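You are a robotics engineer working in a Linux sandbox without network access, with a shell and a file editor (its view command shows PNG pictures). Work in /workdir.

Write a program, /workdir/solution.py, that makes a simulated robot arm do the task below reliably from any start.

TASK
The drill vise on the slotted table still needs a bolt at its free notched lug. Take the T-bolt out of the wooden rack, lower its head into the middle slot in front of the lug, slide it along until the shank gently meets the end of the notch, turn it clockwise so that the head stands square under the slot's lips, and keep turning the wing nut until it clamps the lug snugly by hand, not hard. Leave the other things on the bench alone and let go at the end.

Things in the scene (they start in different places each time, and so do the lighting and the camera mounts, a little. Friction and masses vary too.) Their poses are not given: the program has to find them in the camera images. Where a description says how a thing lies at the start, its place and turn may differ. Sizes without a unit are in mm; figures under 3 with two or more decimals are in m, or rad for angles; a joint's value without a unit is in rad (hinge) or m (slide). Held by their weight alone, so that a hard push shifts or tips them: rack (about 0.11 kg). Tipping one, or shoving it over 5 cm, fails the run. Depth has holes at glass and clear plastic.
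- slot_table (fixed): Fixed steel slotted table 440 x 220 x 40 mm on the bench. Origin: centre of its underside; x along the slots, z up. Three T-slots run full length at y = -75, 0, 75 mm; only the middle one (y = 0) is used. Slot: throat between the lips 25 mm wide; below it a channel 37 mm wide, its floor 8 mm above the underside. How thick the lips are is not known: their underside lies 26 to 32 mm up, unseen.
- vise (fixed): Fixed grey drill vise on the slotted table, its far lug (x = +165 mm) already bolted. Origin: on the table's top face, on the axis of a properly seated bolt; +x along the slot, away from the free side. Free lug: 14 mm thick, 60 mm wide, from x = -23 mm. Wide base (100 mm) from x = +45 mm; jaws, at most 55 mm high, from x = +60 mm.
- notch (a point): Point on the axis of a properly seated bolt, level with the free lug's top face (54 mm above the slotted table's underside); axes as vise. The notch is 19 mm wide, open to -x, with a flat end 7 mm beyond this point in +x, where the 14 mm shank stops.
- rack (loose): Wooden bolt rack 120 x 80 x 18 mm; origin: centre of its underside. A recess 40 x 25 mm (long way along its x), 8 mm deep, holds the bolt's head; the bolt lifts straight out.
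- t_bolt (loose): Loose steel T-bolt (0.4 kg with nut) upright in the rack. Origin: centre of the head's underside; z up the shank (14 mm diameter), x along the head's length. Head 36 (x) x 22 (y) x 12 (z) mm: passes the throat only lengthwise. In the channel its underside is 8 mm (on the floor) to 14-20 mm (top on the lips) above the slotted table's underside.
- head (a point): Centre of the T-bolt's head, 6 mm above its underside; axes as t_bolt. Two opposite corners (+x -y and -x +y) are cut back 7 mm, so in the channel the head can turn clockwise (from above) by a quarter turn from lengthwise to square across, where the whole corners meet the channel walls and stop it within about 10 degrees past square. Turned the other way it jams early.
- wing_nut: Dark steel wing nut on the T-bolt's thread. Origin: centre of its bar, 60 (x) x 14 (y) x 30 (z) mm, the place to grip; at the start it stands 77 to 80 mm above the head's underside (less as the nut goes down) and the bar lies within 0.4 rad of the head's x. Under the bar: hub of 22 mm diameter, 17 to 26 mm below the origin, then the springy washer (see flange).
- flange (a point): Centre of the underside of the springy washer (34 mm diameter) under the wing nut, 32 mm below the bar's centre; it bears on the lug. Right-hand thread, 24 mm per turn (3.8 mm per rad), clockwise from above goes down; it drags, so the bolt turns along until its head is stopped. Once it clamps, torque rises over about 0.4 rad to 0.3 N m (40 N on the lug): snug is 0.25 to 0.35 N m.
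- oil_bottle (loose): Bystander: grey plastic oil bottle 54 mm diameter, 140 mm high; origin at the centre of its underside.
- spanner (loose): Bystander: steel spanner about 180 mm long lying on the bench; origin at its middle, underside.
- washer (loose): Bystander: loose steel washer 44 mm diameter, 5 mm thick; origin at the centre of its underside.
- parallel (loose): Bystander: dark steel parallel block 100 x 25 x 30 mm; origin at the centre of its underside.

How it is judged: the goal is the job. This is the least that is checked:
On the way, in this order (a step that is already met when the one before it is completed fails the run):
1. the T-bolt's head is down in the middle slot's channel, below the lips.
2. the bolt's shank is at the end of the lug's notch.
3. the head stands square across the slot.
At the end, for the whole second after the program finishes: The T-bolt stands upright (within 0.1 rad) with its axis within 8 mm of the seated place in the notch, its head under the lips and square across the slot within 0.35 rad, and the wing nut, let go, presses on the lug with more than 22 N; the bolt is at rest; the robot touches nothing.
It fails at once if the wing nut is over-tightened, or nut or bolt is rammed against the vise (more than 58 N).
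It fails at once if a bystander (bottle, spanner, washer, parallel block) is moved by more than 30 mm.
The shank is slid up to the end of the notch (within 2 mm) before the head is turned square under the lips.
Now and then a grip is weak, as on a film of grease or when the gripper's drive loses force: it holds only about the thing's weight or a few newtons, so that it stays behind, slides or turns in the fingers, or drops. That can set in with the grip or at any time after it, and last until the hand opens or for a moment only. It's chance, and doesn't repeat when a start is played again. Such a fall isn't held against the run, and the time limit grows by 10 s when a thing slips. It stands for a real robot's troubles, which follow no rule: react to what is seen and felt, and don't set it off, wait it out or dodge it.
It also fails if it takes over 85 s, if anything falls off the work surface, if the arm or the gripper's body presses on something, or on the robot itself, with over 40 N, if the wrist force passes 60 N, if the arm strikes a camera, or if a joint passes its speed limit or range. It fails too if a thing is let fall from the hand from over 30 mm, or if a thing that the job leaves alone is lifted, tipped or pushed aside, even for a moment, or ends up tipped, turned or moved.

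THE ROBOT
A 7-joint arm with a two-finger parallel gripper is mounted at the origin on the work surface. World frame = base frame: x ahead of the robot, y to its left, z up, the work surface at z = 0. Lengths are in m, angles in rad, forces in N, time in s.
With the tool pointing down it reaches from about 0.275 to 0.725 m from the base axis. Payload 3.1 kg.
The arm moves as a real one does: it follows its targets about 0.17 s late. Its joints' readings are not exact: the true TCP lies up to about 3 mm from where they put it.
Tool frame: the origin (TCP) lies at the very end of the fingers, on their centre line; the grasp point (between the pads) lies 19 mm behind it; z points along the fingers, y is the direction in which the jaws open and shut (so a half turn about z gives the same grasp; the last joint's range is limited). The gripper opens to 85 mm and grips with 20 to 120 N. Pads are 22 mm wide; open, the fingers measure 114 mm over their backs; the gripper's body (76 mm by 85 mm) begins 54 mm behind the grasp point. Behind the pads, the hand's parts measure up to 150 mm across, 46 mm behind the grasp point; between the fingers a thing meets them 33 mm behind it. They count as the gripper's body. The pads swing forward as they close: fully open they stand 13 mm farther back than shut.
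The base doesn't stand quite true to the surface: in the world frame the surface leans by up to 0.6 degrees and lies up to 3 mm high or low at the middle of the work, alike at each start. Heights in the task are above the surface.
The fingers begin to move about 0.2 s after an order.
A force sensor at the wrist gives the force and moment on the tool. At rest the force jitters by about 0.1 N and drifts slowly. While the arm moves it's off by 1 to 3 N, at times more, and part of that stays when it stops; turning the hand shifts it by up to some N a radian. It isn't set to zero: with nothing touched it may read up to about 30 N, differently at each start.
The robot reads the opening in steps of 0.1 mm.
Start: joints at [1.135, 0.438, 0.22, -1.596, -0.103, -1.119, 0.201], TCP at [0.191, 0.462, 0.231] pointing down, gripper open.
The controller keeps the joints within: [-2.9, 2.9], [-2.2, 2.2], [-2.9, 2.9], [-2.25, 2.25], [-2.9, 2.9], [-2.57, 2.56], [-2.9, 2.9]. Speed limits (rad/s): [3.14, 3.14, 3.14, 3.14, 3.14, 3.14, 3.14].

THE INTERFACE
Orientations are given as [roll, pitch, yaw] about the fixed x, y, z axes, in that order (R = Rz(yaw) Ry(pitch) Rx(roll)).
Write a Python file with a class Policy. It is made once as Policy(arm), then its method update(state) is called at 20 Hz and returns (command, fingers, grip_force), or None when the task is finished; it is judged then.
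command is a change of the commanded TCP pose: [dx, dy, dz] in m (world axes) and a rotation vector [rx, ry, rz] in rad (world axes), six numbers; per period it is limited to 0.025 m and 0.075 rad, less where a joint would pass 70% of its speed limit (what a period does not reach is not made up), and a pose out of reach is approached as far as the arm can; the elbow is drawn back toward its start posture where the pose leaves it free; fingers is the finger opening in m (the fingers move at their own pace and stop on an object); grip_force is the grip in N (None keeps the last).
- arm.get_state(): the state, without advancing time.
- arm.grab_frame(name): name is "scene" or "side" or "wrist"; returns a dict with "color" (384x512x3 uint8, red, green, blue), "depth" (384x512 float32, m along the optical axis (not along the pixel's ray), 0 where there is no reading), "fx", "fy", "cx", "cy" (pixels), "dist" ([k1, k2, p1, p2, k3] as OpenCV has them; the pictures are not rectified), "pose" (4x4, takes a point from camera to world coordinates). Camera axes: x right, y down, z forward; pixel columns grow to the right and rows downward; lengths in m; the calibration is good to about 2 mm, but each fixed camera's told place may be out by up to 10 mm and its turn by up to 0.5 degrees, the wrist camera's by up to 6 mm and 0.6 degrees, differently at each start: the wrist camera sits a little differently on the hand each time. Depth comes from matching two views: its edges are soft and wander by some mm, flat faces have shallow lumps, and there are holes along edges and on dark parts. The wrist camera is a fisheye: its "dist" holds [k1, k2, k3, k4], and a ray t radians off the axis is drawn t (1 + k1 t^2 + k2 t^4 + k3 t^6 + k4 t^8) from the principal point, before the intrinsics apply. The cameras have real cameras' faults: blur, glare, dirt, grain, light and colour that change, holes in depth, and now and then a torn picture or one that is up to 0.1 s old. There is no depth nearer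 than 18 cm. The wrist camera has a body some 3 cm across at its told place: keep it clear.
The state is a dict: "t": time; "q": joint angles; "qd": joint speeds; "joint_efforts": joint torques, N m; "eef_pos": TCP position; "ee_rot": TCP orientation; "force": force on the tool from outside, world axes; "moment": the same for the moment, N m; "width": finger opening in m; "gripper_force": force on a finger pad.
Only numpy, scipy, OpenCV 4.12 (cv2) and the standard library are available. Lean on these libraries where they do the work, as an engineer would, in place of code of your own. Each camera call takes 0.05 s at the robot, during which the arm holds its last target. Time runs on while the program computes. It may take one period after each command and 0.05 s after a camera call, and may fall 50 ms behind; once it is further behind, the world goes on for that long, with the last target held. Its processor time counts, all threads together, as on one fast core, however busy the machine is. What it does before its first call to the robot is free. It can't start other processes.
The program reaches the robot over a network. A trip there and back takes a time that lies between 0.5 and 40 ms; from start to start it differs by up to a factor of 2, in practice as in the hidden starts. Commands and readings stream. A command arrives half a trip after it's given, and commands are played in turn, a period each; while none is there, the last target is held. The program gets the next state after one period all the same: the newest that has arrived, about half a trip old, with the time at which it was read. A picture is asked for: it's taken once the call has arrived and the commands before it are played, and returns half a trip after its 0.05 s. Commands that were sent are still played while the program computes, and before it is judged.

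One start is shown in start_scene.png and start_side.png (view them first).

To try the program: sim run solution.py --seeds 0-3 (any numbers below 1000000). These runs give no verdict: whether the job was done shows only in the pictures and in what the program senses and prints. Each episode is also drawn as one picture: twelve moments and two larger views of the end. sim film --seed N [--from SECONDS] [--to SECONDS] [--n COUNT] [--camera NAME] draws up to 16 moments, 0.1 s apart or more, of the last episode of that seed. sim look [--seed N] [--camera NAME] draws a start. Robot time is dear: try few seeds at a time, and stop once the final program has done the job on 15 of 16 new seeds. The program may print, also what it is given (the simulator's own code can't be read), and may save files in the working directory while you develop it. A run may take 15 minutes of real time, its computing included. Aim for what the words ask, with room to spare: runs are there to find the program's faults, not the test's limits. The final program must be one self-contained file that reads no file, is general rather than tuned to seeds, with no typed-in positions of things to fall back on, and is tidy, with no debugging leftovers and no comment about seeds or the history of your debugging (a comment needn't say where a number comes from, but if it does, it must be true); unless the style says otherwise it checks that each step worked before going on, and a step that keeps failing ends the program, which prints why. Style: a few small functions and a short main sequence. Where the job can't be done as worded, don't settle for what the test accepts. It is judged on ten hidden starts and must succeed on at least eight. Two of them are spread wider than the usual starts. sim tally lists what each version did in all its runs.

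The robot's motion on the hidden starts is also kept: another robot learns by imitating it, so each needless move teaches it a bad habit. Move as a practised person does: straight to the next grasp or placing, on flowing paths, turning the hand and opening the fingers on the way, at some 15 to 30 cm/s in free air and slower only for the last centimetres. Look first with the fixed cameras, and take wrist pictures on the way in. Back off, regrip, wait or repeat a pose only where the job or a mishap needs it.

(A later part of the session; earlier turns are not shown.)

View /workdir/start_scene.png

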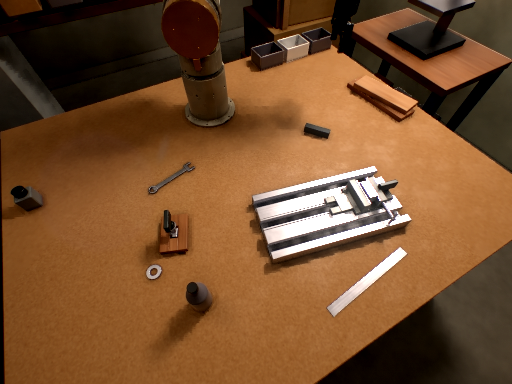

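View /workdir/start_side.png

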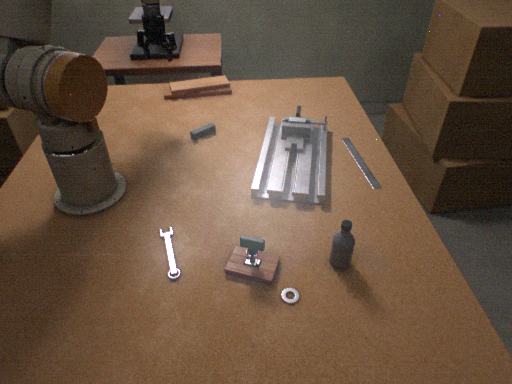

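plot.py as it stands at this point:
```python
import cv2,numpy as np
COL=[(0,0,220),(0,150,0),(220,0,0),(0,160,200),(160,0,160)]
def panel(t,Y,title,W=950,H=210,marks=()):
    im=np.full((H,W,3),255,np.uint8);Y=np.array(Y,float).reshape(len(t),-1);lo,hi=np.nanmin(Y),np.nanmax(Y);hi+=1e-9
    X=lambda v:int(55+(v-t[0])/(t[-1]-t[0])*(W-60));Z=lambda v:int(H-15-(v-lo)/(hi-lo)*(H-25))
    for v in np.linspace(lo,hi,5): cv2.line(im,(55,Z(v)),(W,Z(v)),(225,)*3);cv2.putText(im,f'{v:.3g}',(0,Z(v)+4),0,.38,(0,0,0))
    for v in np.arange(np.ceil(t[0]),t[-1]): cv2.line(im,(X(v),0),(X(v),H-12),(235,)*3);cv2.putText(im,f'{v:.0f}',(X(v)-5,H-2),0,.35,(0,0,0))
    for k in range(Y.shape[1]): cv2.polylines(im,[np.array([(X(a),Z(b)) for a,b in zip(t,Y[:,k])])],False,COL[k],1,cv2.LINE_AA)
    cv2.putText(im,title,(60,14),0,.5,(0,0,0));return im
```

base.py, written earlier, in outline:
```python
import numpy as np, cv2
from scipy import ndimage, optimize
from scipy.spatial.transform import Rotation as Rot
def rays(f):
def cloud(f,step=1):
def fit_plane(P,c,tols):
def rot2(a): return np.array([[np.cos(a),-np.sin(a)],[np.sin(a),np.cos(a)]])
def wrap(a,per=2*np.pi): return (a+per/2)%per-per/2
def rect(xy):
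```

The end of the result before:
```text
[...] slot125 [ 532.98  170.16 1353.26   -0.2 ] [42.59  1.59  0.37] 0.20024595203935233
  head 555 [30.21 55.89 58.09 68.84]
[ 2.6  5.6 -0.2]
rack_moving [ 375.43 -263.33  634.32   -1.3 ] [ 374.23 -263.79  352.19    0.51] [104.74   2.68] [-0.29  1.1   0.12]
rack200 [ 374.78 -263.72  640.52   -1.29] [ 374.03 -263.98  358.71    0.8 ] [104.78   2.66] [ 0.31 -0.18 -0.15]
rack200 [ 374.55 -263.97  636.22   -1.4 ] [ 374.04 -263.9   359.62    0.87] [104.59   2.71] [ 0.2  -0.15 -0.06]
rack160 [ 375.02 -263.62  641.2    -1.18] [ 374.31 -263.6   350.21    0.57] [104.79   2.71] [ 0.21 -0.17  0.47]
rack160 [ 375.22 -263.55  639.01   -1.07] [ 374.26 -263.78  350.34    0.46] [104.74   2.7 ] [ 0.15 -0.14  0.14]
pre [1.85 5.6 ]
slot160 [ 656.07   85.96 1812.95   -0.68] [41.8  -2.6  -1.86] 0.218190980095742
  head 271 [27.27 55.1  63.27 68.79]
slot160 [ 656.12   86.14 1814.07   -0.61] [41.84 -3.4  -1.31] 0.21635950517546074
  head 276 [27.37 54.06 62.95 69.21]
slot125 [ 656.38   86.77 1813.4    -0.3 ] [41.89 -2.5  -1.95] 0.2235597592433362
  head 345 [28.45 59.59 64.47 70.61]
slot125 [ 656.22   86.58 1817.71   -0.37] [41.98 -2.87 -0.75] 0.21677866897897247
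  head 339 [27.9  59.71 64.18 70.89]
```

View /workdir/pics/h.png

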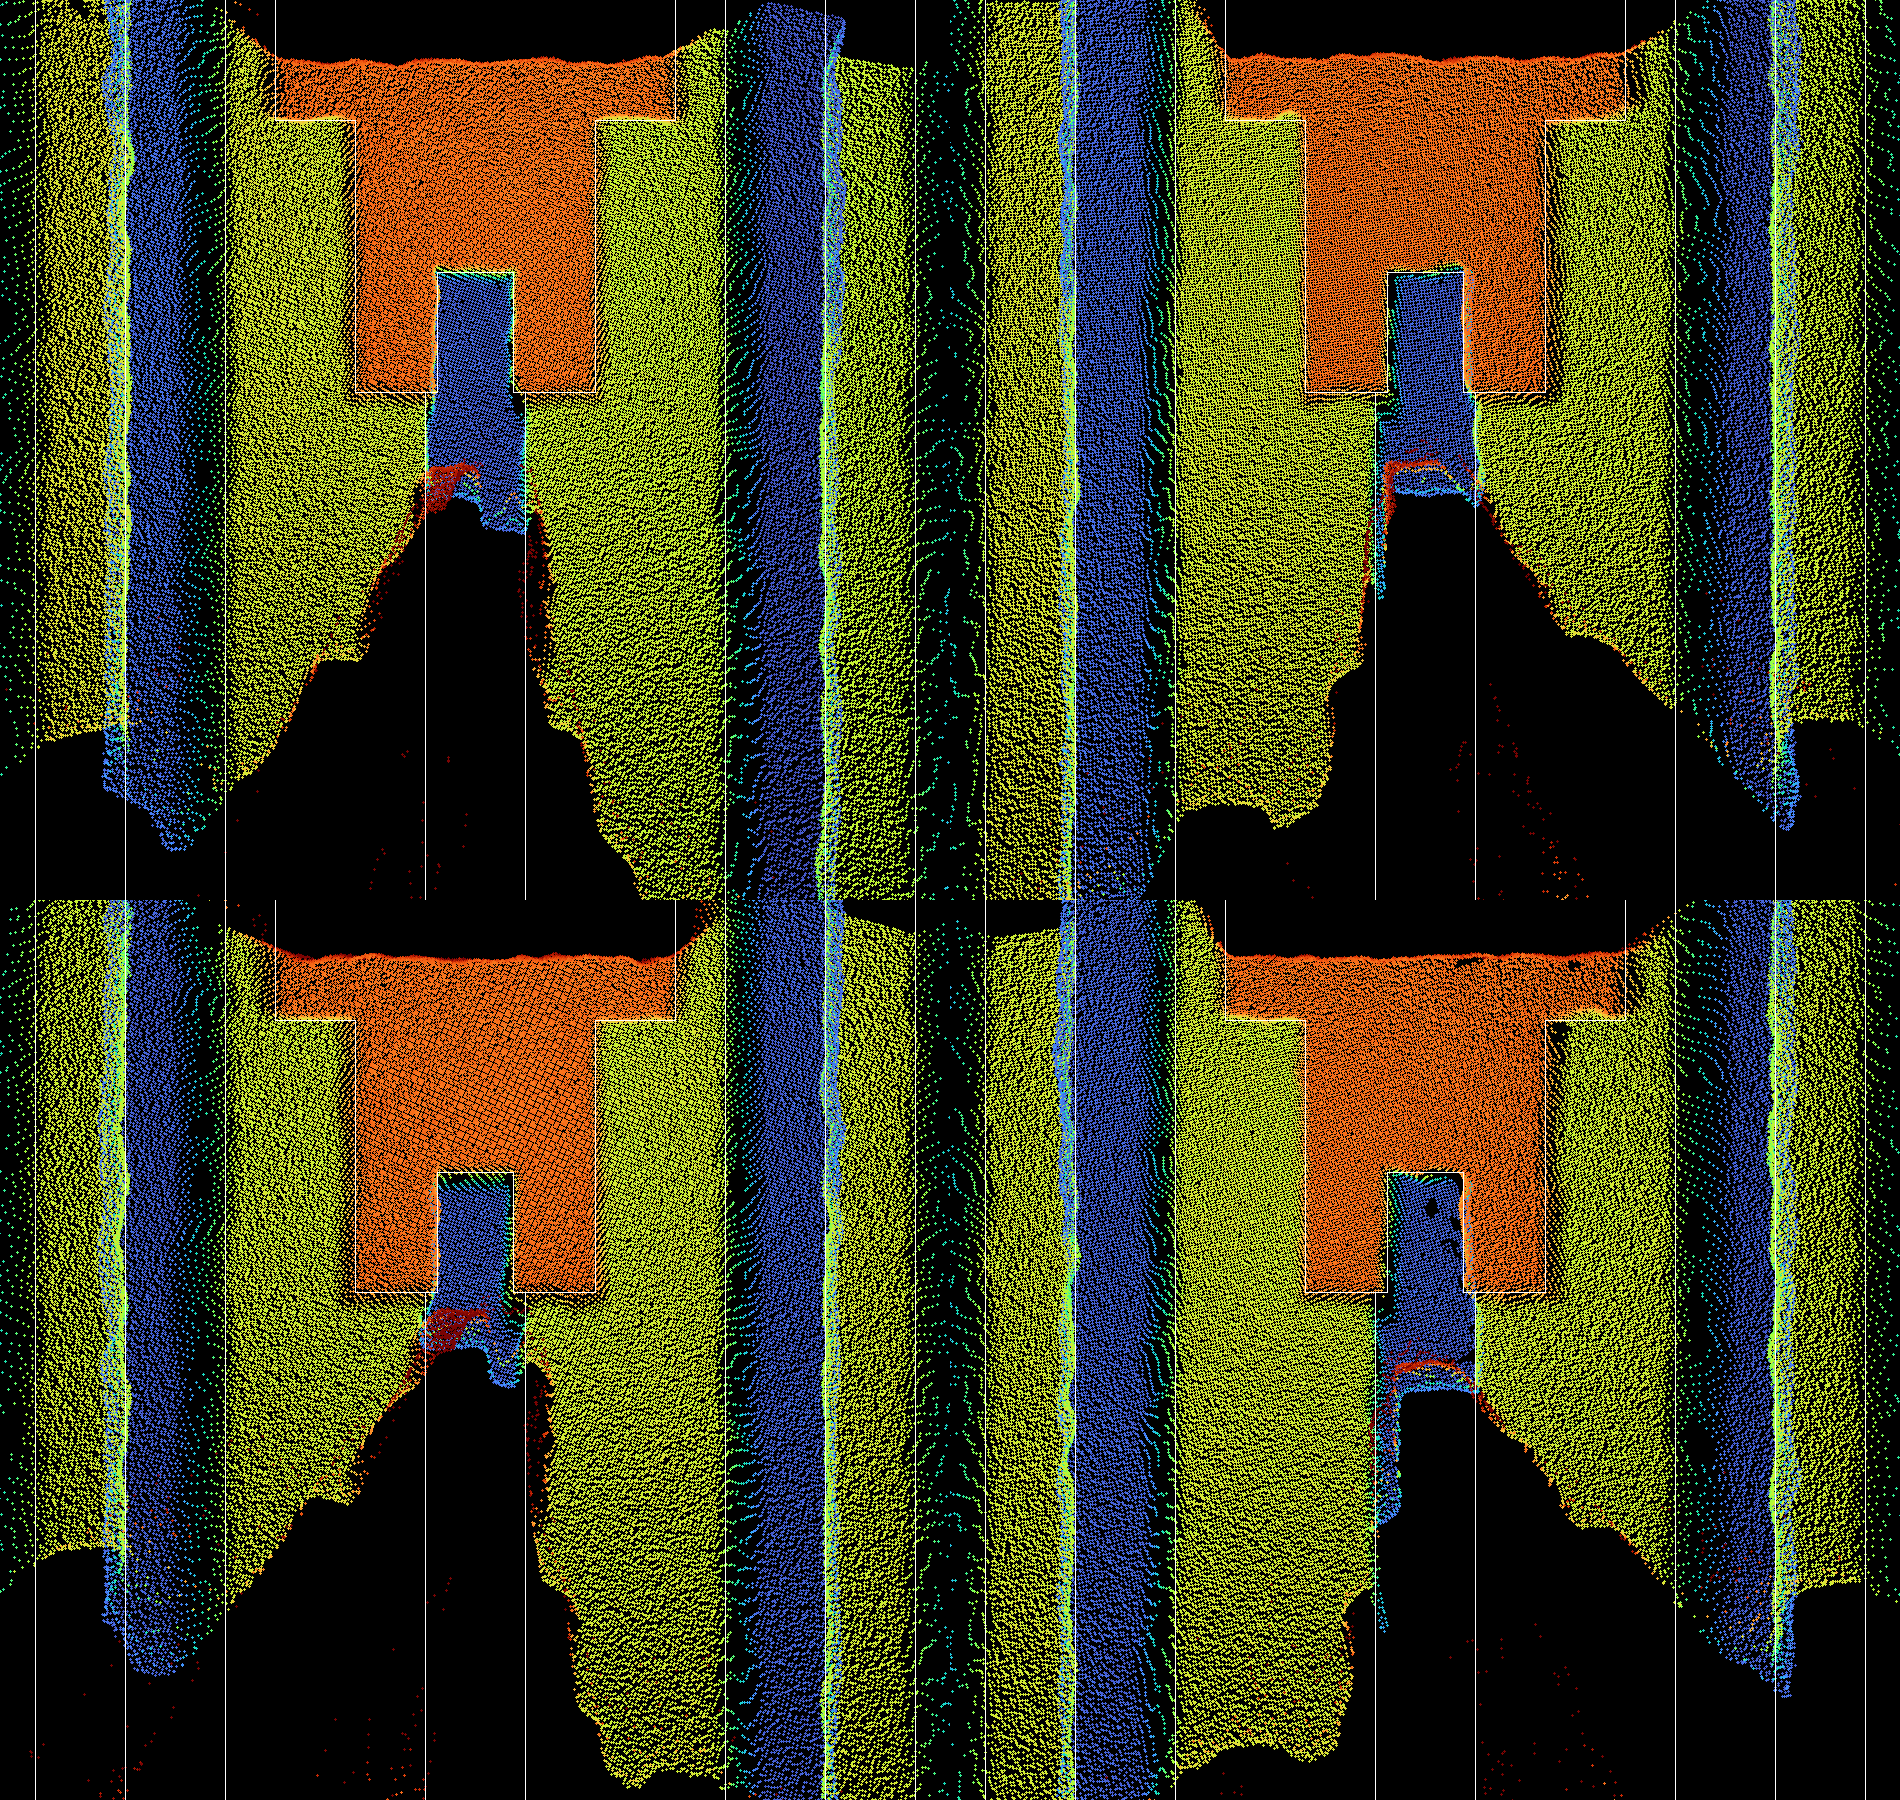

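```bash
cd /workdir; cat > part_vision.py <<'E'
"""Fit the T-bolt to the vise's free lug and tighten its wing nut by feel.

Poses are [x, y, z, yaw] with the tool pointing down. The steps are generators that
yield one command per control period.
"""
from collections import deque

import cv2
import numpy as np
from scipy import ndimage, optimize, signal
from scipy.spatial.transform import Rotation
from scipy.special import expit

DT = 0.05
LAG = 4                 # periods from a command to its effect in the readings
TABLE_TOP = 0.040       # heights above the bench
LUG_TOP = 0.054
FLOOR = 0.008
RACK_TOP = 0.018
RECESS_FLOOR = 0.010
GRIP_DEPTH = 0.025      # fingertips below the top of the nut's bar
BAR_WIDTH = 0.014
GRIP_FORCE = 80.0
ENTRY = 0.055           # the head goes in this far in front of the seat
SLIDE_LIFT = 0.0035     # head off the floor: washer above the lug, head below the lips
SNUG = 0.30             # N m
WRIST_LIMIT = 2.7       # the last joint is not turned beyond this


class Failure(Exception):
    """A step that cannot be completed."""


def wrap(angle, period=2 * np.pi):
    return (angle + period / 2) % period - period / 2


def rot2(angle):
    c, s = np.cos(angle), np.sin(angle)
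    return np.array([[c, -s], [s, c]])


def shifted(pose, x=0.0, y=0.0, z=0.0, yaw=0.0):
    """The pose moved along its own axes."""
    return pose + np.r_[rot2(pose[3]) @ [x, y], z, yaw]


def local(points, pose):
    """The points' x and y in the pose's axes."""
    return (points[..., :2] - pose[:2]) @ rot2(pose[3])


# ---------------------------------------------------------------- seeing

def pixel_rays(frame):
    rows, cols = frame["depth"].shape
    pixels = np.dstack(np.meshgrid(np.arange(cols), np.arange(rows))).astype(float)
    K = np.array([[frame["fx"], 0, frame["cx"]], [0, frame["fy"], frame["cy"]], [0, 0, 1]])
    undistort = cv2.fisheye.undistortPoints if len(frame["dist"]) == 4 else cv2.undistortPoints
    xy = undistort(pixels.reshape(-1, 1, 2), K, np.asarray(frame["dist"], float))
    return np.dstack([xy.reshape(rows, cols, 2), np.ones((rows, cols))])


def fisheye_pixels(frame, points):
    radius = np.hypot(points[..., 0], points[..., 1])
    angle = np.arctan2(radius, points[..., 2])
    scale = angle * np.polyval([*frame["dist"][::-1], 1], angle ** 2) / radius
    return (np.float32(frame["fx"] * scale * points[..., 0] + frame["cx"]),
            np.float32(frame["fy"] * scale * points[..., 1] + frame["cy"]))


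def mount_error(frames, mount, opening):
    """Shift of the wrist camera (tool axes) that lays the open pads' edges on their images."""
    tip, side = -0.0145, -0.011
    edge = np.array([(x, 0, tip) for x in np.linspace(-0.007, 0.008, 12)]
                    + [(side, 0, tip - z) for z in np.linspace(0.005, 0.017, 12)])
    edges = np.vstack([edge + [0, opening / 2, 0], edge - [0, opening / 2, 0]])
    inward = np.repeat([-1, 1], len(edge))
    red = np.float32(np.mean([np.log(f["color"][..., 0] + 20.0) for f in frames], axis=0))
    shift = np.zeros(3)
    for step, n, blur in ((0.0013, 6, 2.0), (0.0003, 4, 0.8)):
        slope = cv2.Sobel(cv2.GaussianBlur(red, (0, 0), blur), -1, 1, 0)
        trials = shift + step * np.mgrid[-n:n + 1, -n:n + 1, -n:n + 1].reshape(3, -1).T
        seen = (edges - mount[:3, 3] - trials[:, None]) @ mount[:3, :3]
        contrast = inward * cv2.remap(slope, *fisheye_pixels(frames[0], seen), cv2.INTER_LINEAR)
        shift = trials[np.argmax(np.sum(np.sign(contrast) * np.sqrt(abs(contrast)), axis=1))]
    return shift


class Eyes:
    """Point clouds from the cameras; the wrist camera is calibrated on the fingers."""

    def __init__(self, arm):
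        self.arm, self.rays, self.shift = arm, {}, None
        state = arm.get_state()
        tool = np.eye(4)
        tool[:3, :3] = Rotation.from_euler("xyz", state["ee_rot"]).as_matrix()
        tool[:3, 3] = state["eef_pos"]
        self.first = arm.grab_frame("wrist")
        self.opening = state["width"]
        self.mount = np.linalg.inv(tool) @ self.first["pose"]
        self.rays["wrist"] = pixel_rays(self.first)

    def cloud(self, name):
        frame = self.arm.grab_frame(name)
        if name not in self.rays:
            self.rays[name] = pixel_rays(frame)
        turn, place = frame["pose"][:3, :3], frame["pose"][:3, 3]
        if name == "wrist":
            if self.shift is None:
                self.shift = mount_error([self.first, frame], self.mount, self.opening)
            place = place + turn @ self.mount[:3, :3].T @ self.shift
        valid = frame["depth"] > 0
        return (self.rays[name][valid] * frame["depth"][valid, None]) @ turn.T + place


def level(points, height, tolerances):
    """Fit the plane near the given height. Returns the points with that plane brought
    to exactly this height, and the plane's coefficients."""
    sample = points[::7]
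    design = np.c_[sample[:, :2], np.ones(len(sample))]
    plane = np.array([0, 0, height])
    for tolerance in tolerances:
        near = abs(sample[:, 2] - design @ plane) < tolerance
        plane = np.linalg.lstsq(design[near], sample[near, 2], rcond=None)[0]
    return points - np.outer(points[:, :2] @ plane[:2] + plane[2] - height, [0, 0, 1]), plane


def long_axis(points):
    """Pose of the smallest rectangle around the points, x along its length."""
    centre, (a, b), angle = cv2.minAreaRect(np.float32(points[:, :2]))
    return np.r_[centre, 0.0, np.radians(angle) + (np.pi / 2 if a < b else 0)]


# Outlines seen from above, as distance inside the edge.
def box(xy, x0, x1, half_width):
    return np.minimum(np.minimum(xy[:, 0] - x0, x1 - xy[:, 0]), half_width - abs(xy[:, 1]))


def bar_outline(xy):
    return box(xy, -0.030, 0.030, BAR_WIDTH / 2)


def rack_outline(xy):
    return box(xy, -0.060, 0.060, 0.040)


def lug_outline(xy):
    lug = np.minimum(box(xy, -0.023, 1, 0.030), -box(xy, -1, 0.007, 0.0095))
    return np.maximum(lug, box(xy, 0.045, 1, 0.050))


def table_outline(xy):
    y = abs(xy[:, 1])
    lands = np.minimum(np.minimum(y, abs(y - 0.075)) - 0.0125, 0.110 - y)
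    return np.maximum(lands, lug_outline(xy))


def fit_outlines(points, layers, pose, blurs):
    """Pose at which each (outline, height) layer holds just the points above its height.
    Returns None when the outlines do not match the points."""
    def residuals(v, bands, blur):
        trial = np.r_[v[:2], 0, v[2]]
        return np.concatenate([expit((outline(local(band, trial)) + v[3]) / blur) - (band[:, 2] > z)
                               for (outline, z), band in zip(layers, bands)])

    v = np.r_[pose[:2], pose[3], 0.0]      # x, y, yaw, growth of the outline
    for blur in blurs:
        xy = local(points, np.r_[v[:2], 0, v[2]])
        bands = [points[abs(outline(xy)) < 4 * blur + 0.001] for outline, _ in layers]
        if min(map(len, bands)) < 100:
            return None
        bands = [band[::1 + len(band) // 2000] for band in bands]
        fit = optimize.least_squares(residuals, v, args=(bands, blur), x_scale=[1, 1, 30, 1],
                                     xtol=1e-4, ftol=1e-3, max_nfev=12)
        v = fit.x
    matches = np.mean(abs(fit.fun) > 0.5) < 0.3 and abs(v[3]) < 0.003
    return np.r_[v[:2], 0, v[2]] if matches else None


def survey(eyes):
    """Clusters of points that stand on the bench, from both fixed cameras."""
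    clouds = []
    for name in ("scene", "side"):
        points = eyes.cloud(name)
        reach = np.hypot(points[:, 0], points[:, 1])
        points = points[(reach > 0.17) & (reach < 0.95) & (points[:, 0] > 0.05)
                        & (abs(points[:, 2] - 0.07) < 0.1)]
        points = level(points, 0.0, (0.02, 0.008, 0.004))[0]
        clouds.append(points[points[:, 2] > 0.011])
    points = np.vstack(clouds)
    cells = tuple(((points[:, :2] + [0, 1]) / 0.005).astype(int).T)
    grid = np.zeros((200, 400), np.uint8)
    grid[cells] = 1
    for operation in (cv2.MORPH_CLOSE, cv2.MORPH_OPEN):
        grid = cv2.morphologyEx(grid, operation, np.ones((3, 3)))
    labels = ndimage.label(grid)[0][cells]
    return [points[labels == k] for k in np.flatnonzero(np.bincount(labels) > 80) if k]


def at_height(points, height, tolerance):
    return points[abs(points[:, 2] - height) < tolerance]


def rough_seat(things):
    """The bolt's seat on the vise, from the table's outline and the vise's jaws."""
    table = max(things, key=lambda points: len(at_height(points, TABLE_TOP, 0.005)))
    pose = long_axis(at_height(table, TABLE_TOP, 0.005))
    jaws = at_height(table, 0.085, 0.015)
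    jaws = jaws[abs(local(jaws, pose)[:, 1]) < 0.04]
    if len(jaws) < 30:
        return None
    if np.median(local(jaws, pose)[:, 0]) < 0:
        pose[3] += np.pi
    return shifted(pose, x=np.percentile(local(jaws, pose)[:, 0], 5) - 0.060)


def rough_nut(things):
    """The top of the nut's bar: a short ridge about 10 cm up with the rack around it."""
    best, most = None, 50
    for points in things:
        ridge = at_height(points, 0.095, 0.012)
        if len(ridge) > 15 and np.percentile(points[:, 2], 99.5) < 0.12 and np.ptp(ridge[:, :2], axis=0).max() < 0.11:
            pose = long_axis(ridge)
            rack = at_height(points, RACK_TOP, 0.004)
            count = np.sum(np.linalg.norm(local(rack, pose), axis=1) < 0.07)
            if count > most:
                best, most = pose + [0, 0, np.median(ridge[:, 2]) + 0.007, 0], count
    return best


def see_bolt(points, nut):
    """Top of the nut's bar and underside of the head, from above."""
    points = points[np.linalg.norm(local(points, nut), axis=1) < 0.12]
    points, plane = level(points, 0.0, (0.012, 0.004, 0.002))
    near = points[np.linalg.norm(local(points, nut), axis=1) < 0.055]
    ridge = at_height(near, 0.103, 0.012)
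    if len(ridge) < 200:
        return None
    top = np.percentile(ridge[:, 2], 70)
    bar = fit_outlines(near, [(bar_outline, top - 0.005)], long_axis(at_height(ridge, top, 0.002)),
                       (0.0015, 0.0007))
    if bar is None:
        return None
    bar[3] = nut[3] + wrap(bar[3] - nut[3], np.pi)
    rack = fit_outlines(points, [(rack_outline, RACK_TOP - 0.006)], bar, (0.008, 0.003, 0.001))
    if rack is None:
        return None
    bench = plane @ [*bar[:2], 1]
    return np.array([[*bar[:2], bench + top, bar[3]], [*bar[:2], bench + RECESS_FLOOR, rack[3]]])


def see_seat(points, seat):
    """The seat from above; its z is that of the table's underside."""
    points = points[(box(local(points, seat), -0.12, 0.05, 0.13) > 0) & (points[:, 2] < 0.068)]
    points, plane = level(points, TABLE_TOP, (0.008, 0.004, 0.002, 0.001))
    layers = [(table_outline, TABLE_TOP - 0.006), (lug_outline, LUG_TOP - 0.005)]
    pose = fit_outlines(points, layers, seat, (0.006, 0.002, 0.0008))
    if pose is not None:
        pose[2] = plane @ [*pose[:2], 1] - TABLE_TOP
    return pose


def confirmed(measure, what):
    """Mean of two measurements that agree, which rules out a torn or stale picture."""
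    found = []
    for _ in range(6):
        new = measure()
        if new is not None:
            for old in found:
                if np.all(abs(new - old) < [0.0015, 0.0015, 0.002, 0.04]):
                    return (new + old) / 2
            found.append(new)
    raise Failure(f"cannot make out {what}")

E
cat > part_move.py <<'E'

# ---------------------------------------------------------------- moving

class Hand:
    """Follows a reference pose, trims away the servo's error and keeps the force sensor's zero."""

    def __init__(self, state):
        self.yaw = state["ee_rot"][2]
        self.read(state)
        self.ref = self.pose.copy()
        self.sent = deque([self.ref] * LAG, LAG)
        self.opening = state["width"]
        self.free = []
        self.zero = np.zeros(3)

    def read(self, state):
        self.state = state
        self.yaw += wrap(state["ee_rot"][2] - self.yaw)
        self.pose = np.r_[state["eef_pos"], self.yaw]

    @property
    def force(self):
        return self.state["force"] - self.zero

    def step(self, ref, trim=2.0, give=np.zeros(3)):
        error = self.sent[0] - self.pose
        motion = self.ref - self.sent[0]
        travel = np.linalg.norm(motion[:3])
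        if travel > 0.003:
            error[:3] -= motion[:3] * (error[:3] @ motion[:3]) / travel ** 2
        if abs(motion[3]) > 0.02:
            error[3] = 0
        change = ref - self.ref + DT * trim * error
        change[:3] += DT * give
        self.ref = ref.copy()
        self.sent.append(self.ref)
        return np.r_[change[:3], 0, 0, change[3]], self.opening, GRIP_FORCE

    def wait(self, seconds):
        for _ in range(round(seconds / DT)):
            yield self.step(self.ref)

    def move(self, *legs, until=None, free=False):
        """Pass through (pose, speed) legs with rounded corners. True if `until` stopped it."""
        poses = np.array([self.ref] + [pose for pose, _ in legs])
        deltas = np.diff(poses, axis=0)
        spans = np.maximum(np.linalg.norm(deltas[:, :3], axis=1) / [speed for _, speed in legs],
                           abs(deltas[:, 3]) / 1.3)
        times = np.r_[0, np.cumsum(spans + 1e-6)]
        window = signal.windows.hann(10)
        ticks = DT * np.arange(1 - len(window), times[-1] / DT + len(window))
        path = [np.convolve(np.interp(ticks, times, axis), window / window.sum(), "valid")
                for axis in poses.T]
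        for ref in np.transpose(path)[2:-1]:
            yield self.step(ref)
            if free:
                self.free.append((self.yaw, *self.state["force"], self.state["moment"][2]))
            if until and until():
                return True
        return False


def main(arm, hand):
    eyes = Eyes(arm)
    things = survey(eyes)
    seat, nut = rough_seat(things), rough_nut(things)
    az = np.arctan2(nut[1], nut[0])
    nut[3] = az + 0.3 + wrap(nut[3] - az - 0.3, np.pi)
    seat[3] = 1.2 + wrap(seat[3] - 1.2)
    hover = shifted(nut, z=0.06)
    via = (hand.ref + hover) / 2 + [0, 0, 0.01, 0]
    via[:2] *= max(1, 0.36 / np.hypot(*via[:2]))
    yield from hand.move((via, 0.28), (shifted(hover, z=0.025), 0.28), (hover, 0.15), free=True)
    yield from hand.wait(0.1)
    bar, head = confirmed(lambda: see_bolt(eyes.cloud("wrist"), nut), "the bolt")
    print('shift', eyes.shift, 'bar', bar, 'head', head, 'rough', nut)
    hand.opening = 0.04
    grasp = shifted(bar, z=-GRIP_DEPTH)
    yield from hand.move((shifted(bar, z=0.012), 0.12), (grasp, 0.07))
    yield from hand.wait(0.1)
    empty = np.mean(hand.free[-10:], axis=0)
    hand.opening = 0.0
    yield from hand.wait(0.5)
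    print('t', hand.state['t'], 'grasp err', local(hand.pose, grasp), hand.pose[2:] - grasp[2:], hand.state['width'])
    off = local(bar, hand.pose)[0]
    drop = hand.pose[2] - head[2]
    twist = bar[3] - head[3]

    def tool(seat, x, z, y=0):
        return shifted(shifted(seat, x=x, y=y, z=z + drop, yaw=twist), x=-off)
    hover = tool(seat, -ENTRY, TABLE_TOP + 0.028)
    up = np.r_[grasp[:2], hover[2] + 0.015, grasp[3]]
    yield from hand.move((shifted(grasp, z=0.01), 0.06), (up, 0.18), (shifted(hover, z=0.015), 0.25), (hover, 0.1))
    yield from hand.wait(0.1)
    rough = seat
    seat = confirmed(lambda: see_seat(eyes.cloud("wrist"), seat), "the slot")
    print('t', hand.state['t'], 'seat', seat, local(rough, seat))
    yield from hand.move((tool(seat, -ENTRY, TABLE_TOP + 0.012), 0.06))
    hand.zero = hand.state['force'].copy()
    hit = yield from hand.move((tool(seat, -ENTRY, TABLE_TOP + 0.004), 0.03), (tool(seat, -ENTRY, TABLE_TOP - 0.002), 0.012),
                               (tool(seat, -ENTRY, FLOOR + 0.005), 0.04), (tool(seat, -ENTRY, FLOOR - 0.005), 0.008),
                               until=lambda: hand.force[2] > 3)
    z = hand.pose[2] - drop - seat[2]
    print('t', hand.state['t'], 'hit', hit, z, hand.force, local(hand.pose, tool(seat, -ENTRY, 0)))
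    if z > 0.02:
        raise Failure('lip')
    z += SLIDE_LIFT
    ax = np.r_[rot2(seat[3])[:, 0], 0]
    hit = yield from hand.move((tool(seat, -ENTRY, z), 0.03), (tool(seat, -0.006, z), 0.045), (tool(seat, 0.006, z), 0.007),
                               until=lambda: hand.force @ ax < -3)
    print('t', hand.state['t'], 'end', hit, hand.force, local(hand.pose, tool(seat, 0, 0) - [0, 0, 0, twist]))
    x = local(hand.pose, tool(seat, 0, 0) - [0, 0, 0, twist])[0]
    seat = shifted(seat, x=x)
    yield from hand.move((tool(seat, 0, z), 0.03))
    m0 = hand.state['moment'][2]
    y0 = hand.yaw
    hist = []
    for stroke in range(2):
        w = 0
        while hand.state['q'][6] < WRIST_LIMIT - 0.2:
            w = min(0.7, w + 0.07)
            ref = hand.ref.copy()
            ref[3] -= w * DT
            turned = y0 - hand.yaw
            f = hand.force
            if turned > 1.9 and f[2] < 2 and ref[2] > seat[2] + LUG_TOP + 0.047 - GRIP_DEPTH - 0.001:
                ref[2] -= 0.0038 * w * DT
            hist.append(hand.state['moment'][2])
            yield hand.step(ref, 1.0, 0.0003 * f)
            if turned > 2.5 and len(hist) > 12 and hist[-1] - hist[-8] > 0.16:
                yield from hand.wait(1.0)
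                hand.opening = 0.05
                yield from hand.wait(0.4)
                yield from hand.move((shifted(hand.ref, z=0.06), 0.15))
                yield from hand.wait(0.3)
                return
        yield from hand.wait(0.2)
        hand.opening = 0.074
        yield from hand.wait(0.4)
        yield from hand.move((shifted(hand.ref, yaw=np.pi), 0.1))
        y0 += np.pi
        hand.opening = 0
        yield from hand.wait(0.8)
        hist = []


class Policy:
    def __init__(self, arm):
        self.hand = Hand(arm.get_state())
        self.steps = main(arm, self.hand)

    def update(self, state):
        self.hand.read(state)
        try:
            return next(self.steps, None)
        except Failure as reason:
            print("Stopped:", reason)
            return None
E
cat > part_log.py <<'E'

import pickle as _pk
np.set_printoptions(precision=4,suppress=True,linewidth=170,legacy='1.25')
_P=Policy
class _Arm:
    def __init__(s,a): s.a=a;s.frames=[];s.t=0
    def get_state(s): return s.a.get_state()
    def grab_frame(s,n):
        f=s.a.grab_frame(n);s.frames.append((n,s.t,f));return f
class Policy(_P):
    def __init__(s,arm):
        s.a=_Arm(arm);s.log=[];super().__init__(s.a)
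    def update(s,st):
        s.a.t=st['t']
        r=super().update(st);h=s.hand
        s.log.append(dict(st,ref=h.ref.copy(),pose=h.pose.copy(),F=np.array(h.force),T=getattr(h,'torque',0.),cmd=np.zeros(6) if r is None else r[0]))
        if r is None:
            name='%03d'%(int(abs(s.log[0]['force'][:2].round(0)@[37,1]))%1000);print('LOG',name)
            _pk.dump((s.log,s.a.frames),open(f'/workdir/logs/{name}.pkl','wb'))
        return r
E
mkdir -p logs; cat part_vision.py part_move.py part_log.py > dev.py; sim run dev.py --seeds 0-3
```

```text
seed 0: ran (31.01 s)
  peaks (forces smoothed over 0.04 s; joint_speed as a share of its limit): {'wrist_N': 29.6, 'joint_speed': 0.37}
  printed:
    shift [ 0.003  -0.0003  0.0013] bar [ 0.4714 -0.1992  0.1053 -0.281 ] head [ 0.4714 -0.1992  0.0135  0.0087] rough [ 0.4656 -0.2031  0.0986 -0.1007]
    t 5.3333 grasp err [-0.0004 -0.0004] [-0.0015 -0.0018] 0.01254
    t 7.7333 seat [0.5085 0.1751 0.0035 1.3143] [-0.0073  0.0048]
    t 10.8 hit True 0.007270288091042378 [-1.7484 -1.2926  6.7573] [-0.0023  0.0018]
    t 11.0 end True [-7.5684 -1.7178 13.9567] [-0.0561  0.0011]
    LOG 234
seed 1: ran (29.96 s)
  peaks (forces smoothed over 0.04 s; joint_speed as a share of its limit): {'wrist_N': 16.16, 'joint_speed': 0.38}
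  printed:
    shift [0.0023 0.0055 0.0006] bar [ 0.3751 -0.2639  0.1066  0.6394] head [ 0.3751 -0.2639  0.0119  0.3559] rough [ 0.3772 -0.2595  0.1027  0.7667]
    t 5.4833 grasp err [-0.0003  0.0009] [-0.0024 -0.    ] 0.012672000000000001
    t 8.2833 seat [0.6561 0.0864 0.0011 1.8197] [-0.0021 -0.0015]
    t 11.3 hit True 0.008010596699241646 [-0.0252  0.2277  3.8071] [0.0008 0.0014]
    t 13.9 end True [ 1.081  -2.9635 -0.6595] [0.0003 0.    ]
    LOG 062
seed 2: ran (11.96 s)
  peaks (forces smoothed over 0.04 s; joint_speed as a share of its limit): {'wrist_N': 5.19, 'joint_speed': 0.24}
  printed:
    shift [ 0.0049  0.0007 -0.001 ] bar [ 0.4583 -0.2884  0.1035 -0.4025] head [ 0.4583 -0.2884  0.0112 -0.0171] rough [ 0.4579 -0.2764  0.1025 -0.2259]
    t 5.6333 grasp err [0.0001 0.0002] [-0.0013 -0.0005] 0.012672000000000001
    t 8.4333 seat [0.5326 0.1698 0.0015 1.3509] [0.0049 0.0013]
    t 10.65 hit True 0.02498510694963224 [-3.2084  0.915   3.1182] [ 0.0016 -0.001 ]
    Stopped: lip
    LOG 005
seed 3: ran (29.76 s)
  peaks (forces smoothed over 0.04 s; joint_speed as a share of its limit): {'wrist_N': 42.11, 'joint_speed': 0.36}
  printed:
    shift [-0.0006  0.0016  0.0023] bar [ 0.4417 -0.2856  0.106   0.4073] head [ 0.4417 -0.2856  0.0119  0.2335] rough [ 0.4403 -0.2787  0.1021  0.3077]
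    t 5.6333 grasp err [-0.0004  0.0008] [-0.0026 -0.0005] 0.012672000000000001
    t 8.1833 seat [0.4707 0.1255 0.0021 1.6164] [-0.0008  0.0009]
    t 11.15 hit True 0.007916399726918953 [ 0.2394 -0.0714  5.4849] [-0.0003  0.0027]
    t 13.75 end True [ 0.6783 -3.1333  0.319 ] [0.0007 0.0001]
    LOG 222
seed 0 drawn, picture: /workdir/pics/film_26_0.png
seed 1 drawn, picture: /workdir/pics/film_26_1.png
seed 2 drawn, picture: /workdir/pics/film_26_2.png
seed 3 drawn, picture: /workdir/pics/film_26_3.png
4 run
```

```bash
cd /workdir; cat > p3.py <<'E'
import pickle,sys;from plot import *
from base import wrap
cols=[];t0=float(sys.argv[1]);t1=float(sys.argv[2])
for n in sys.argv[3:]:
    log,fr=pickle.load(open(f'logs/{n}.pkl','rb'));g=lambda k:np.array([l[k] for l in log]);t=g('t');s=(t>=t0)&(t<=t1)
    y=g('pose')[:,3];A=np.c_[np.ones(len(y)),np.cos(y),np.sin(y)];m=(t<4.5)|((t>6.5)&(t<8.5));Mz=g('moment')[:,2]
    Mz=Mz-A@np.linalg.lstsq(A[m],Mz[m],rcond=None)[0]
    ref=g('ref');rd=np.vstack([ref[:1]]*4+[ref[:-4]]);P=g('pose');W=1900//len(sys.argv[3:]);k=np.argmax(t>min(t1,16))-1
    cols.append(np.vstack([panel(t[s],v[s],nm,W=W) for v,nm in [(((P-P[k])[:,:3]*1e3).clip(-12,12),n+' pos'),((P-rd)[:,:3].clip(-.005,.005)*1e3,'err'),(g('F'),'F'),(np.c_[Mz,g('T')],'Mz'),(np.c_[g('q')[:,6],y],'q7,yaw'),(np.c_[g('width')*1e3,g('gripper_force')],'w'),(np.c_[wrap(g('ee_rot')[:,0]-np.pi),g('ee_rot')[:,1]],'rp')]]))
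cv2.imwrite('pics/p.png',np.hstack(cols))
E
python3 p3.py 8 31 062 222
```

View /workdir/pics/p.png

View /workdir/pics/film_26_1.png

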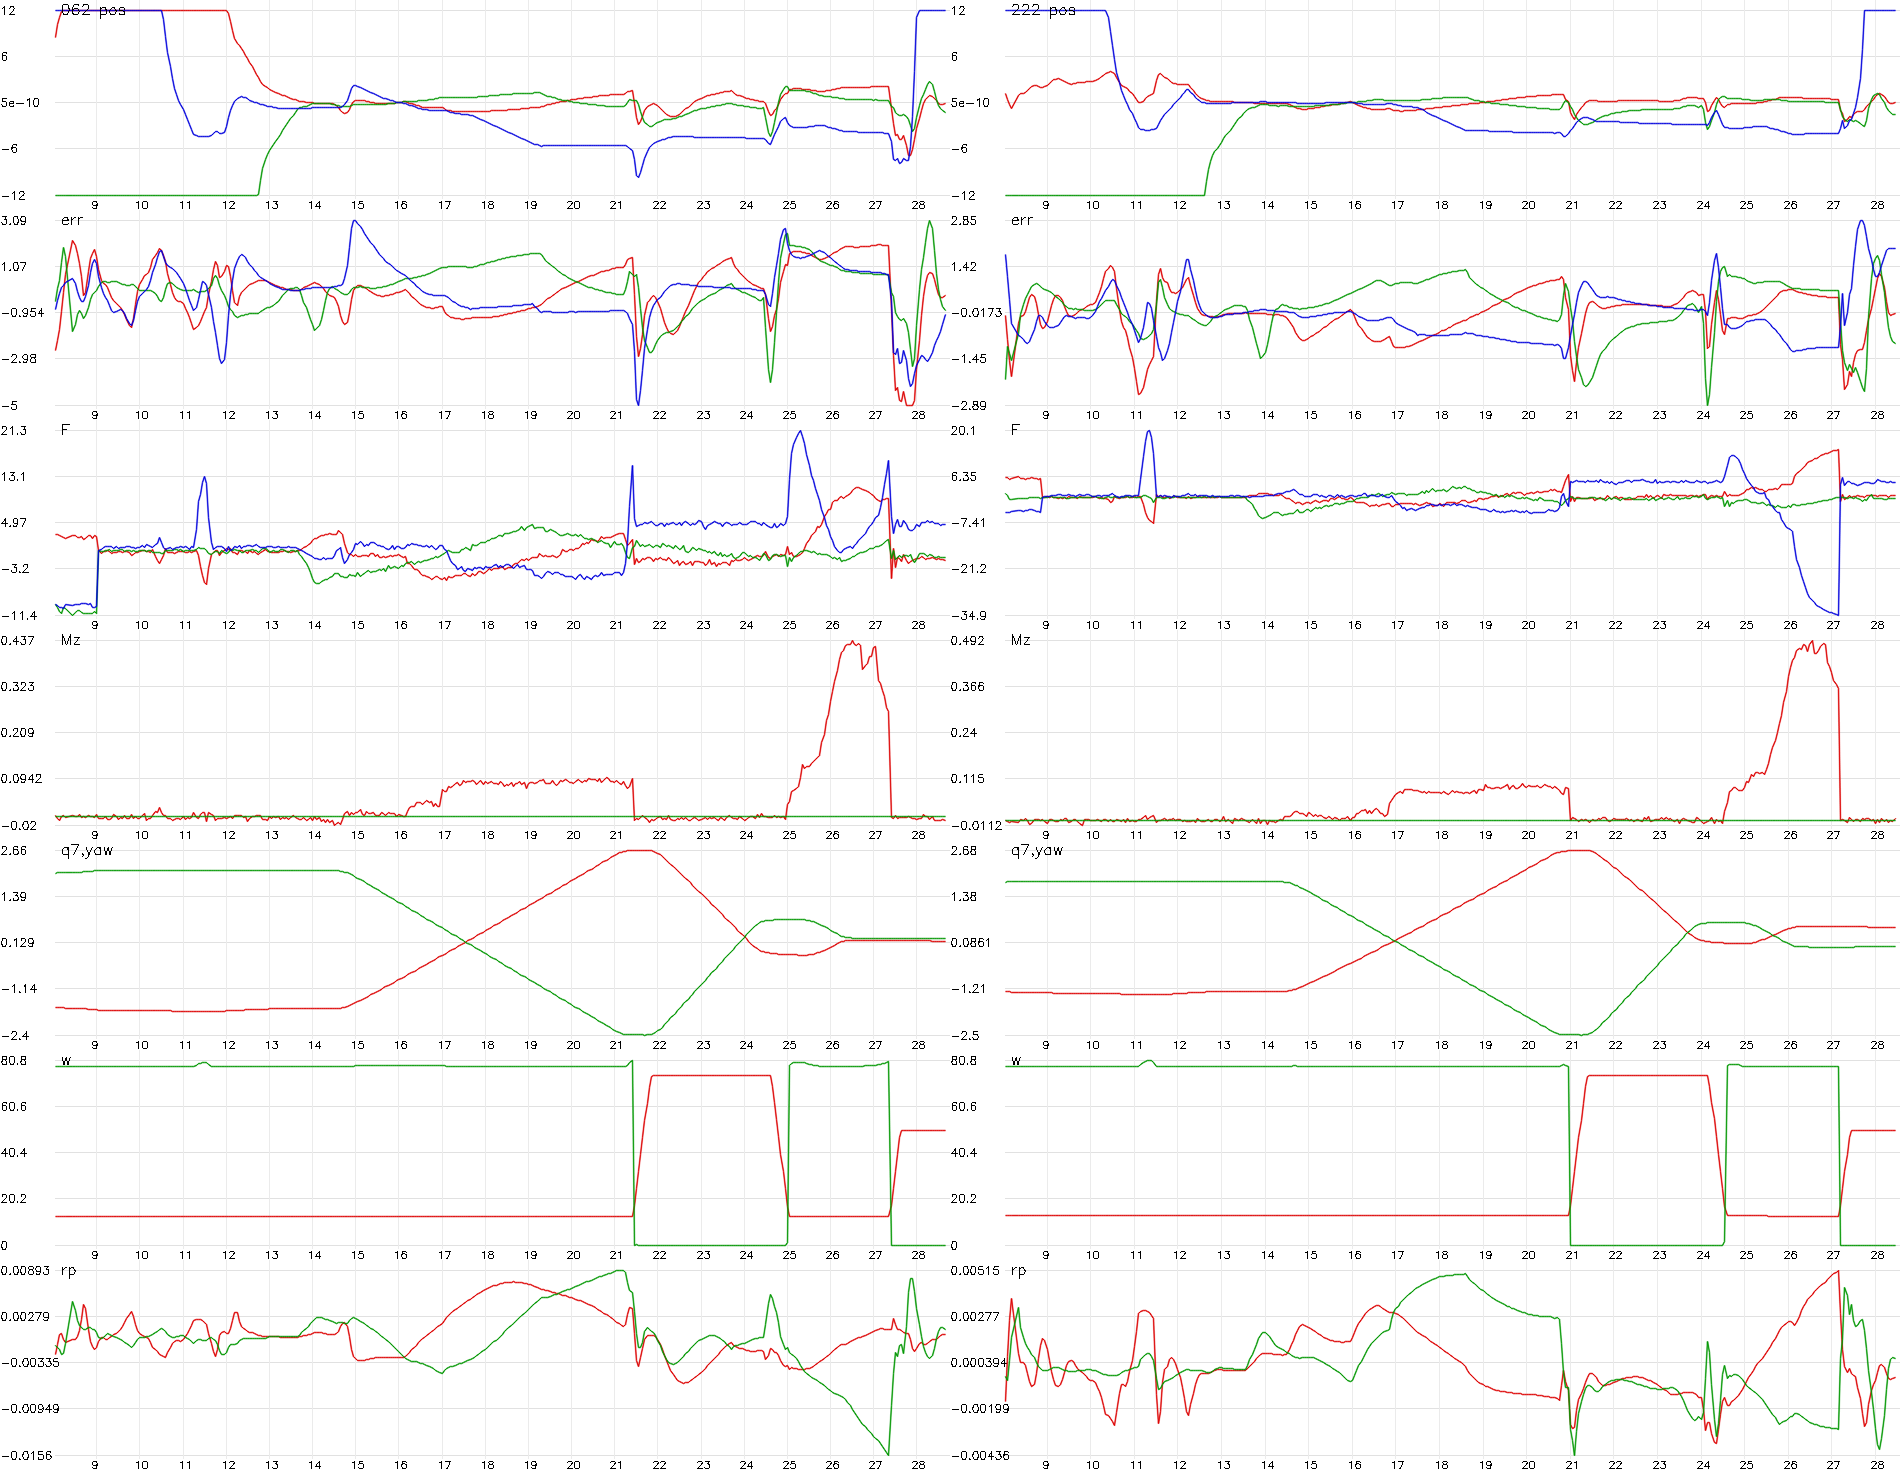

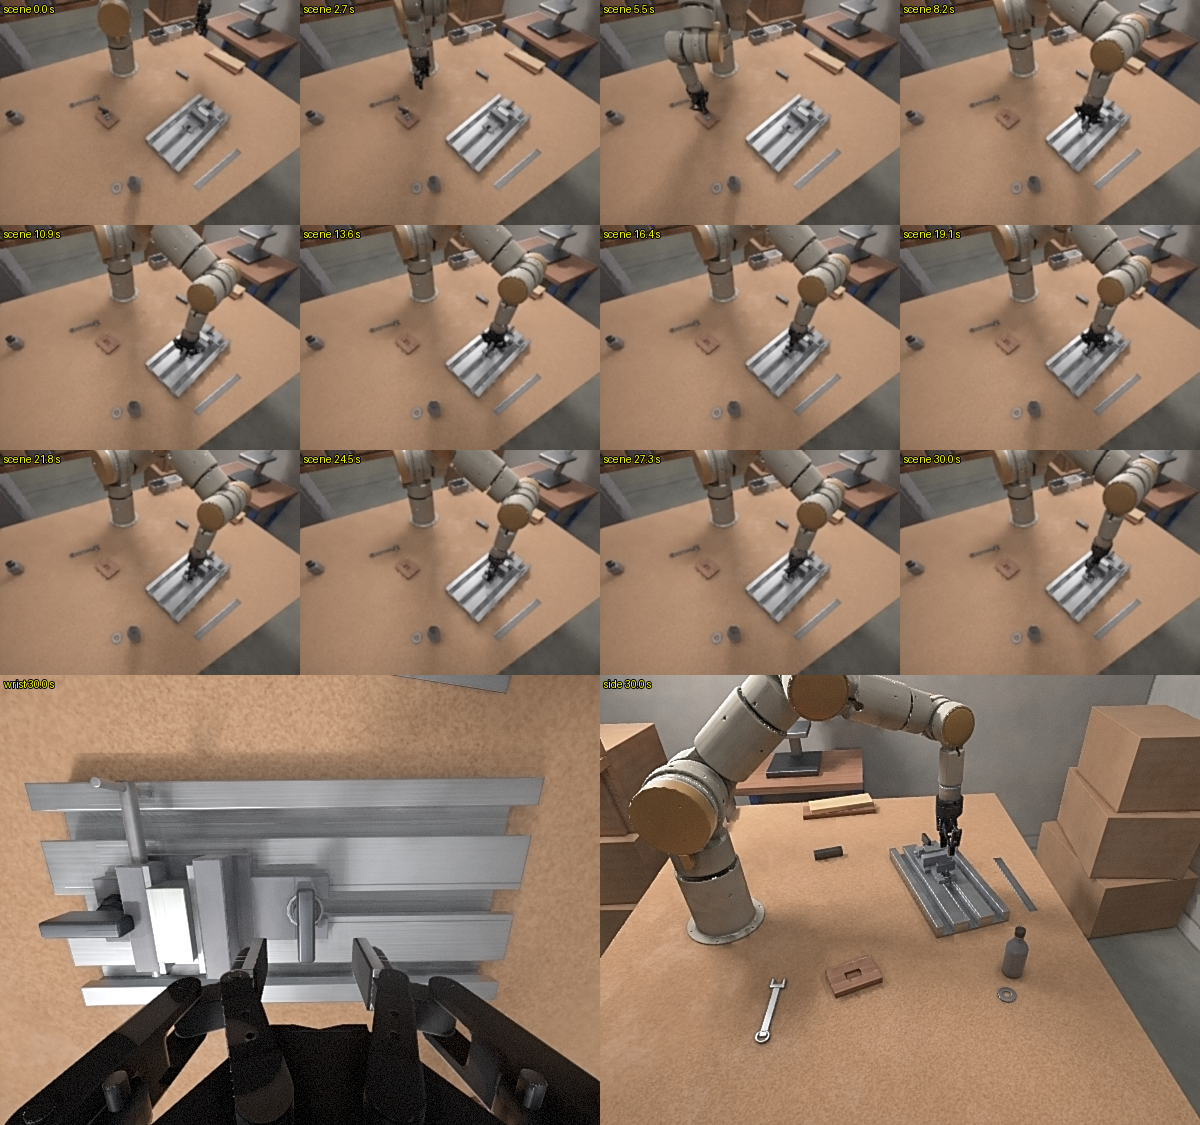

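```bash
cd /workdir; python3 - <<'E'
import pickle,numpy as np
np.set_printoptions(precision=3,suppress=True,linewidth=170)
for n in('062','222','234'):
    log,fr=pickle.load(open(f'logs/{n}.pkl','rb'));g=lambda k:np.array([l[k] for l in log]);t=g('t');y=g('pose')[:,3]
    A=np.c_[np.ones(len(y)),np.cos(y),np.sin(y)];W=np.c_[g('force')[:,:2],g('moment')[:,2]]
    back=(g('width')>.07)&(t>15)&(y<-1.5)
    for lo in(-9,.5,.9):
        m=((t<4.5)|((t>6.3)&(t<8.5)))&(y>lo)
        out=[]
        for k,lam in((0,.4),(1,.4),(2,.04)):
            c=np.linalg.solve(A[m].T@A[m]+np.diag([0,1,1])*lam**2*2,A[m].T@W[m,k]);out.append((W[back,k]-A[back]@c).mean())
        print(n,y[m].min().round(2),y[m].max().round(2),m.sum(),np.array(out))
    if n!='234':
        c=np.linalg.lstsq(A[(g('width')>.07)],W[g('width')>.07,2],rcond=None)[0];T=W[:,2]-A@c
        s=(t>24.8)&(t<26.5);print(np.c_[y,T,g('F')][s][::2])
        s=(t>10.9)&(t<11.8);print(np.c_[t,g('ref')[:,2]*1e3,g('pose')[:,2]*1e3,g('F')][s])
E
```

```text
062 0.64 2.05 126 [-1.76   1.701 -0.002]
062 0.64 2.05 126 [-1.76   1.701 -0.002]
062 0.9 2.05 79 [-3.58  -1.009  0.002]
[[ 0.753 -0.002 -0.764 -1.037  4.809]
 [ 0.754 -0.005 -0.742 -0.849  4.836]
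 [ 0.754  0.037 -0.663 -1.163 12.479]
 [ 0.752  0.066 -0.953 -1.191 18.715]
 [ 0.752  0.075 -0.937 -0.538 20.633]
 [ 0.749  0.129 -0.239 -0.09  20.219]
 [ 0.74   0.124  1.214 -0.061 17.017]
 [ 0.716  0.132  2.648 -0.333 13.222]
 [ 0.68   0.142  3.329 -0.29  11.001]
 [ 0.63   0.151  4.136 -0.512  8.941]
 [ 0.569  0.203  6.033 -0.655  5.801]
 [ 0.502  0.253  7.257 -0.867  3.676]
 [ 0.434  0.311  8.585 -1.319  1.798]
 [ 0.365  0.363  8.803 -1.55  -0.024]
 [ 0.301  0.408  9.559 -1.846 -0.392]
 [ 0.269  0.426  9.576 -1.721  0.418]
 [ 0.254  0.428 10.105 -1.348  0.706]]
[[10.95  78.295 80.417 -0.07   0.171  0.69 ]
 [11.    77.895 79.817 -0.177 -0.224  0.562]
 [11.05  77.495 79.174 -0.335  0.105  0.654]
 [11.1   77.095 78.527 -0.294  0.005  0.558]
 [11.15  76.695 77.884 -0.142 -0.06   0.274]
 [11.2   76.295 77.248 -0.241 -0.042  0.67 ]
 [11.25  75.895 76.613 -0.174 -0.056  0.603]
 [11.3   75.934 76.372 -0.025  0.228  3.807]
 [11.35  76.111 76.322 -0.901  0.534  8.693]
 [11.4   76.524 76.309 -2.807  0.405  9.891]
 [11.45  77.187 76.3   -4.465  0.456 12.109]
 [11.5   77.996 76.306 -5.631  0.435 13.034]
 [11.55  78.78  76.328 -5.898  0.082 11.775]
 [11.6   79.379 76.347 -3.238 -0.559  5.908]
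 [11.65  79.718 76.434 -0.759 -0.665  1.473]
 [11.7   79.847 76.656 -0.284 -0.279  0.152]
 [11.75  79.872 76.947  0.001 -0.213  0.603]]
222 0.31 1.79 126 [0.207 1.606 0.004]
222 0.51 1.79 87 [-0.017  0.261 -0.003]
222 0.9 1.79 54 [-0.67  -0.225  0.053]
[[  0.648   0.082   0.674  -1.009  11.344]
 [  0.641   0.083   1.315  -0.815   8.3  ]
 [  0.625   0.108   2.306  -0.625   5.816]
 [  0.594   0.125   2.882  -1.361   3.609]
 [  0.55    0.131   3.116  -1.507   1.815]
 [  0.493   0.128   2.476  -1.878   1.149]
 [  0.429   0.126   1.94   -1.685   1.442]
 [  0.361   0.156   2.409  -1.971  -0.658]
 [  0.292   0.199   2.544  -2.463  -2.708]
 [  0.222   0.24    2.528  -2.295  -4.45 ]
 [  0.153   0.284   3.83   -3.04   -6.37 ]
 [  0.084   0.351   3.978  -3.013  -8.817]
 [  0.02    0.415   4.     -2.839  -9.389]
 [ -0.013   0.442   6.367  -2.121 -14.468]
 [ -0.028   0.467   7.82   -2.419 -20.847]
 [ -0.036   0.478   9.045  -1.937 -24.986]
 [ -0.04    0.46   10.309  -1.728 -28.481]]
[[10.95  77.29  78.504  0.024  0.291  0.461]
 [11.    76.89  77.917  0.338  0.071  0.48 ]
 [11.05  76.49  77.327  0.032  0.131  0.625]
 [11.1   76.09  76.742  0.19   0.109  0.532]
 [11.15  76.129 76.473  0.239 -0.071  5.485]
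 [11.2   76.306 76.416 -2.032  0.65  12.218]
 [11.25  76.717 76.387 -4.523  0.498 16.764]
 [11.3   77.371 76.374 -5.917  0.26  19.765]
 [11.35  78.165 76.381 -6.749  0.162 20.102]
 [11.4   78.928 76.411 -7.183 -0.364 18.009]
 [11.45  79.506 76.46  -7.723 -1.327 13.045]
 [11.5   79.83  76.615  0.773  0.133  0.231]
 [11.55  79.95  77.067  0.121  0.084  0.369]
 [11.6   79.973 77.665  0.498 -0.045  0.666]
 [11.65  79.973 78.008  0.074 -0.376  0.355]
 [11.7   79.973 78.391 -0.056 -0.217  0.551]
 [11.75  79.973 78.748  0.252 -0.101  0.279]]
234 -0.29 1.18 126 [ 0.501 -0.159 -0.005]
234 0.5 1.18 64 [-1.35  -2.587 -0.044]
234 0.9 1.18 40 [-0.829 -3.293  0.18 ]
```

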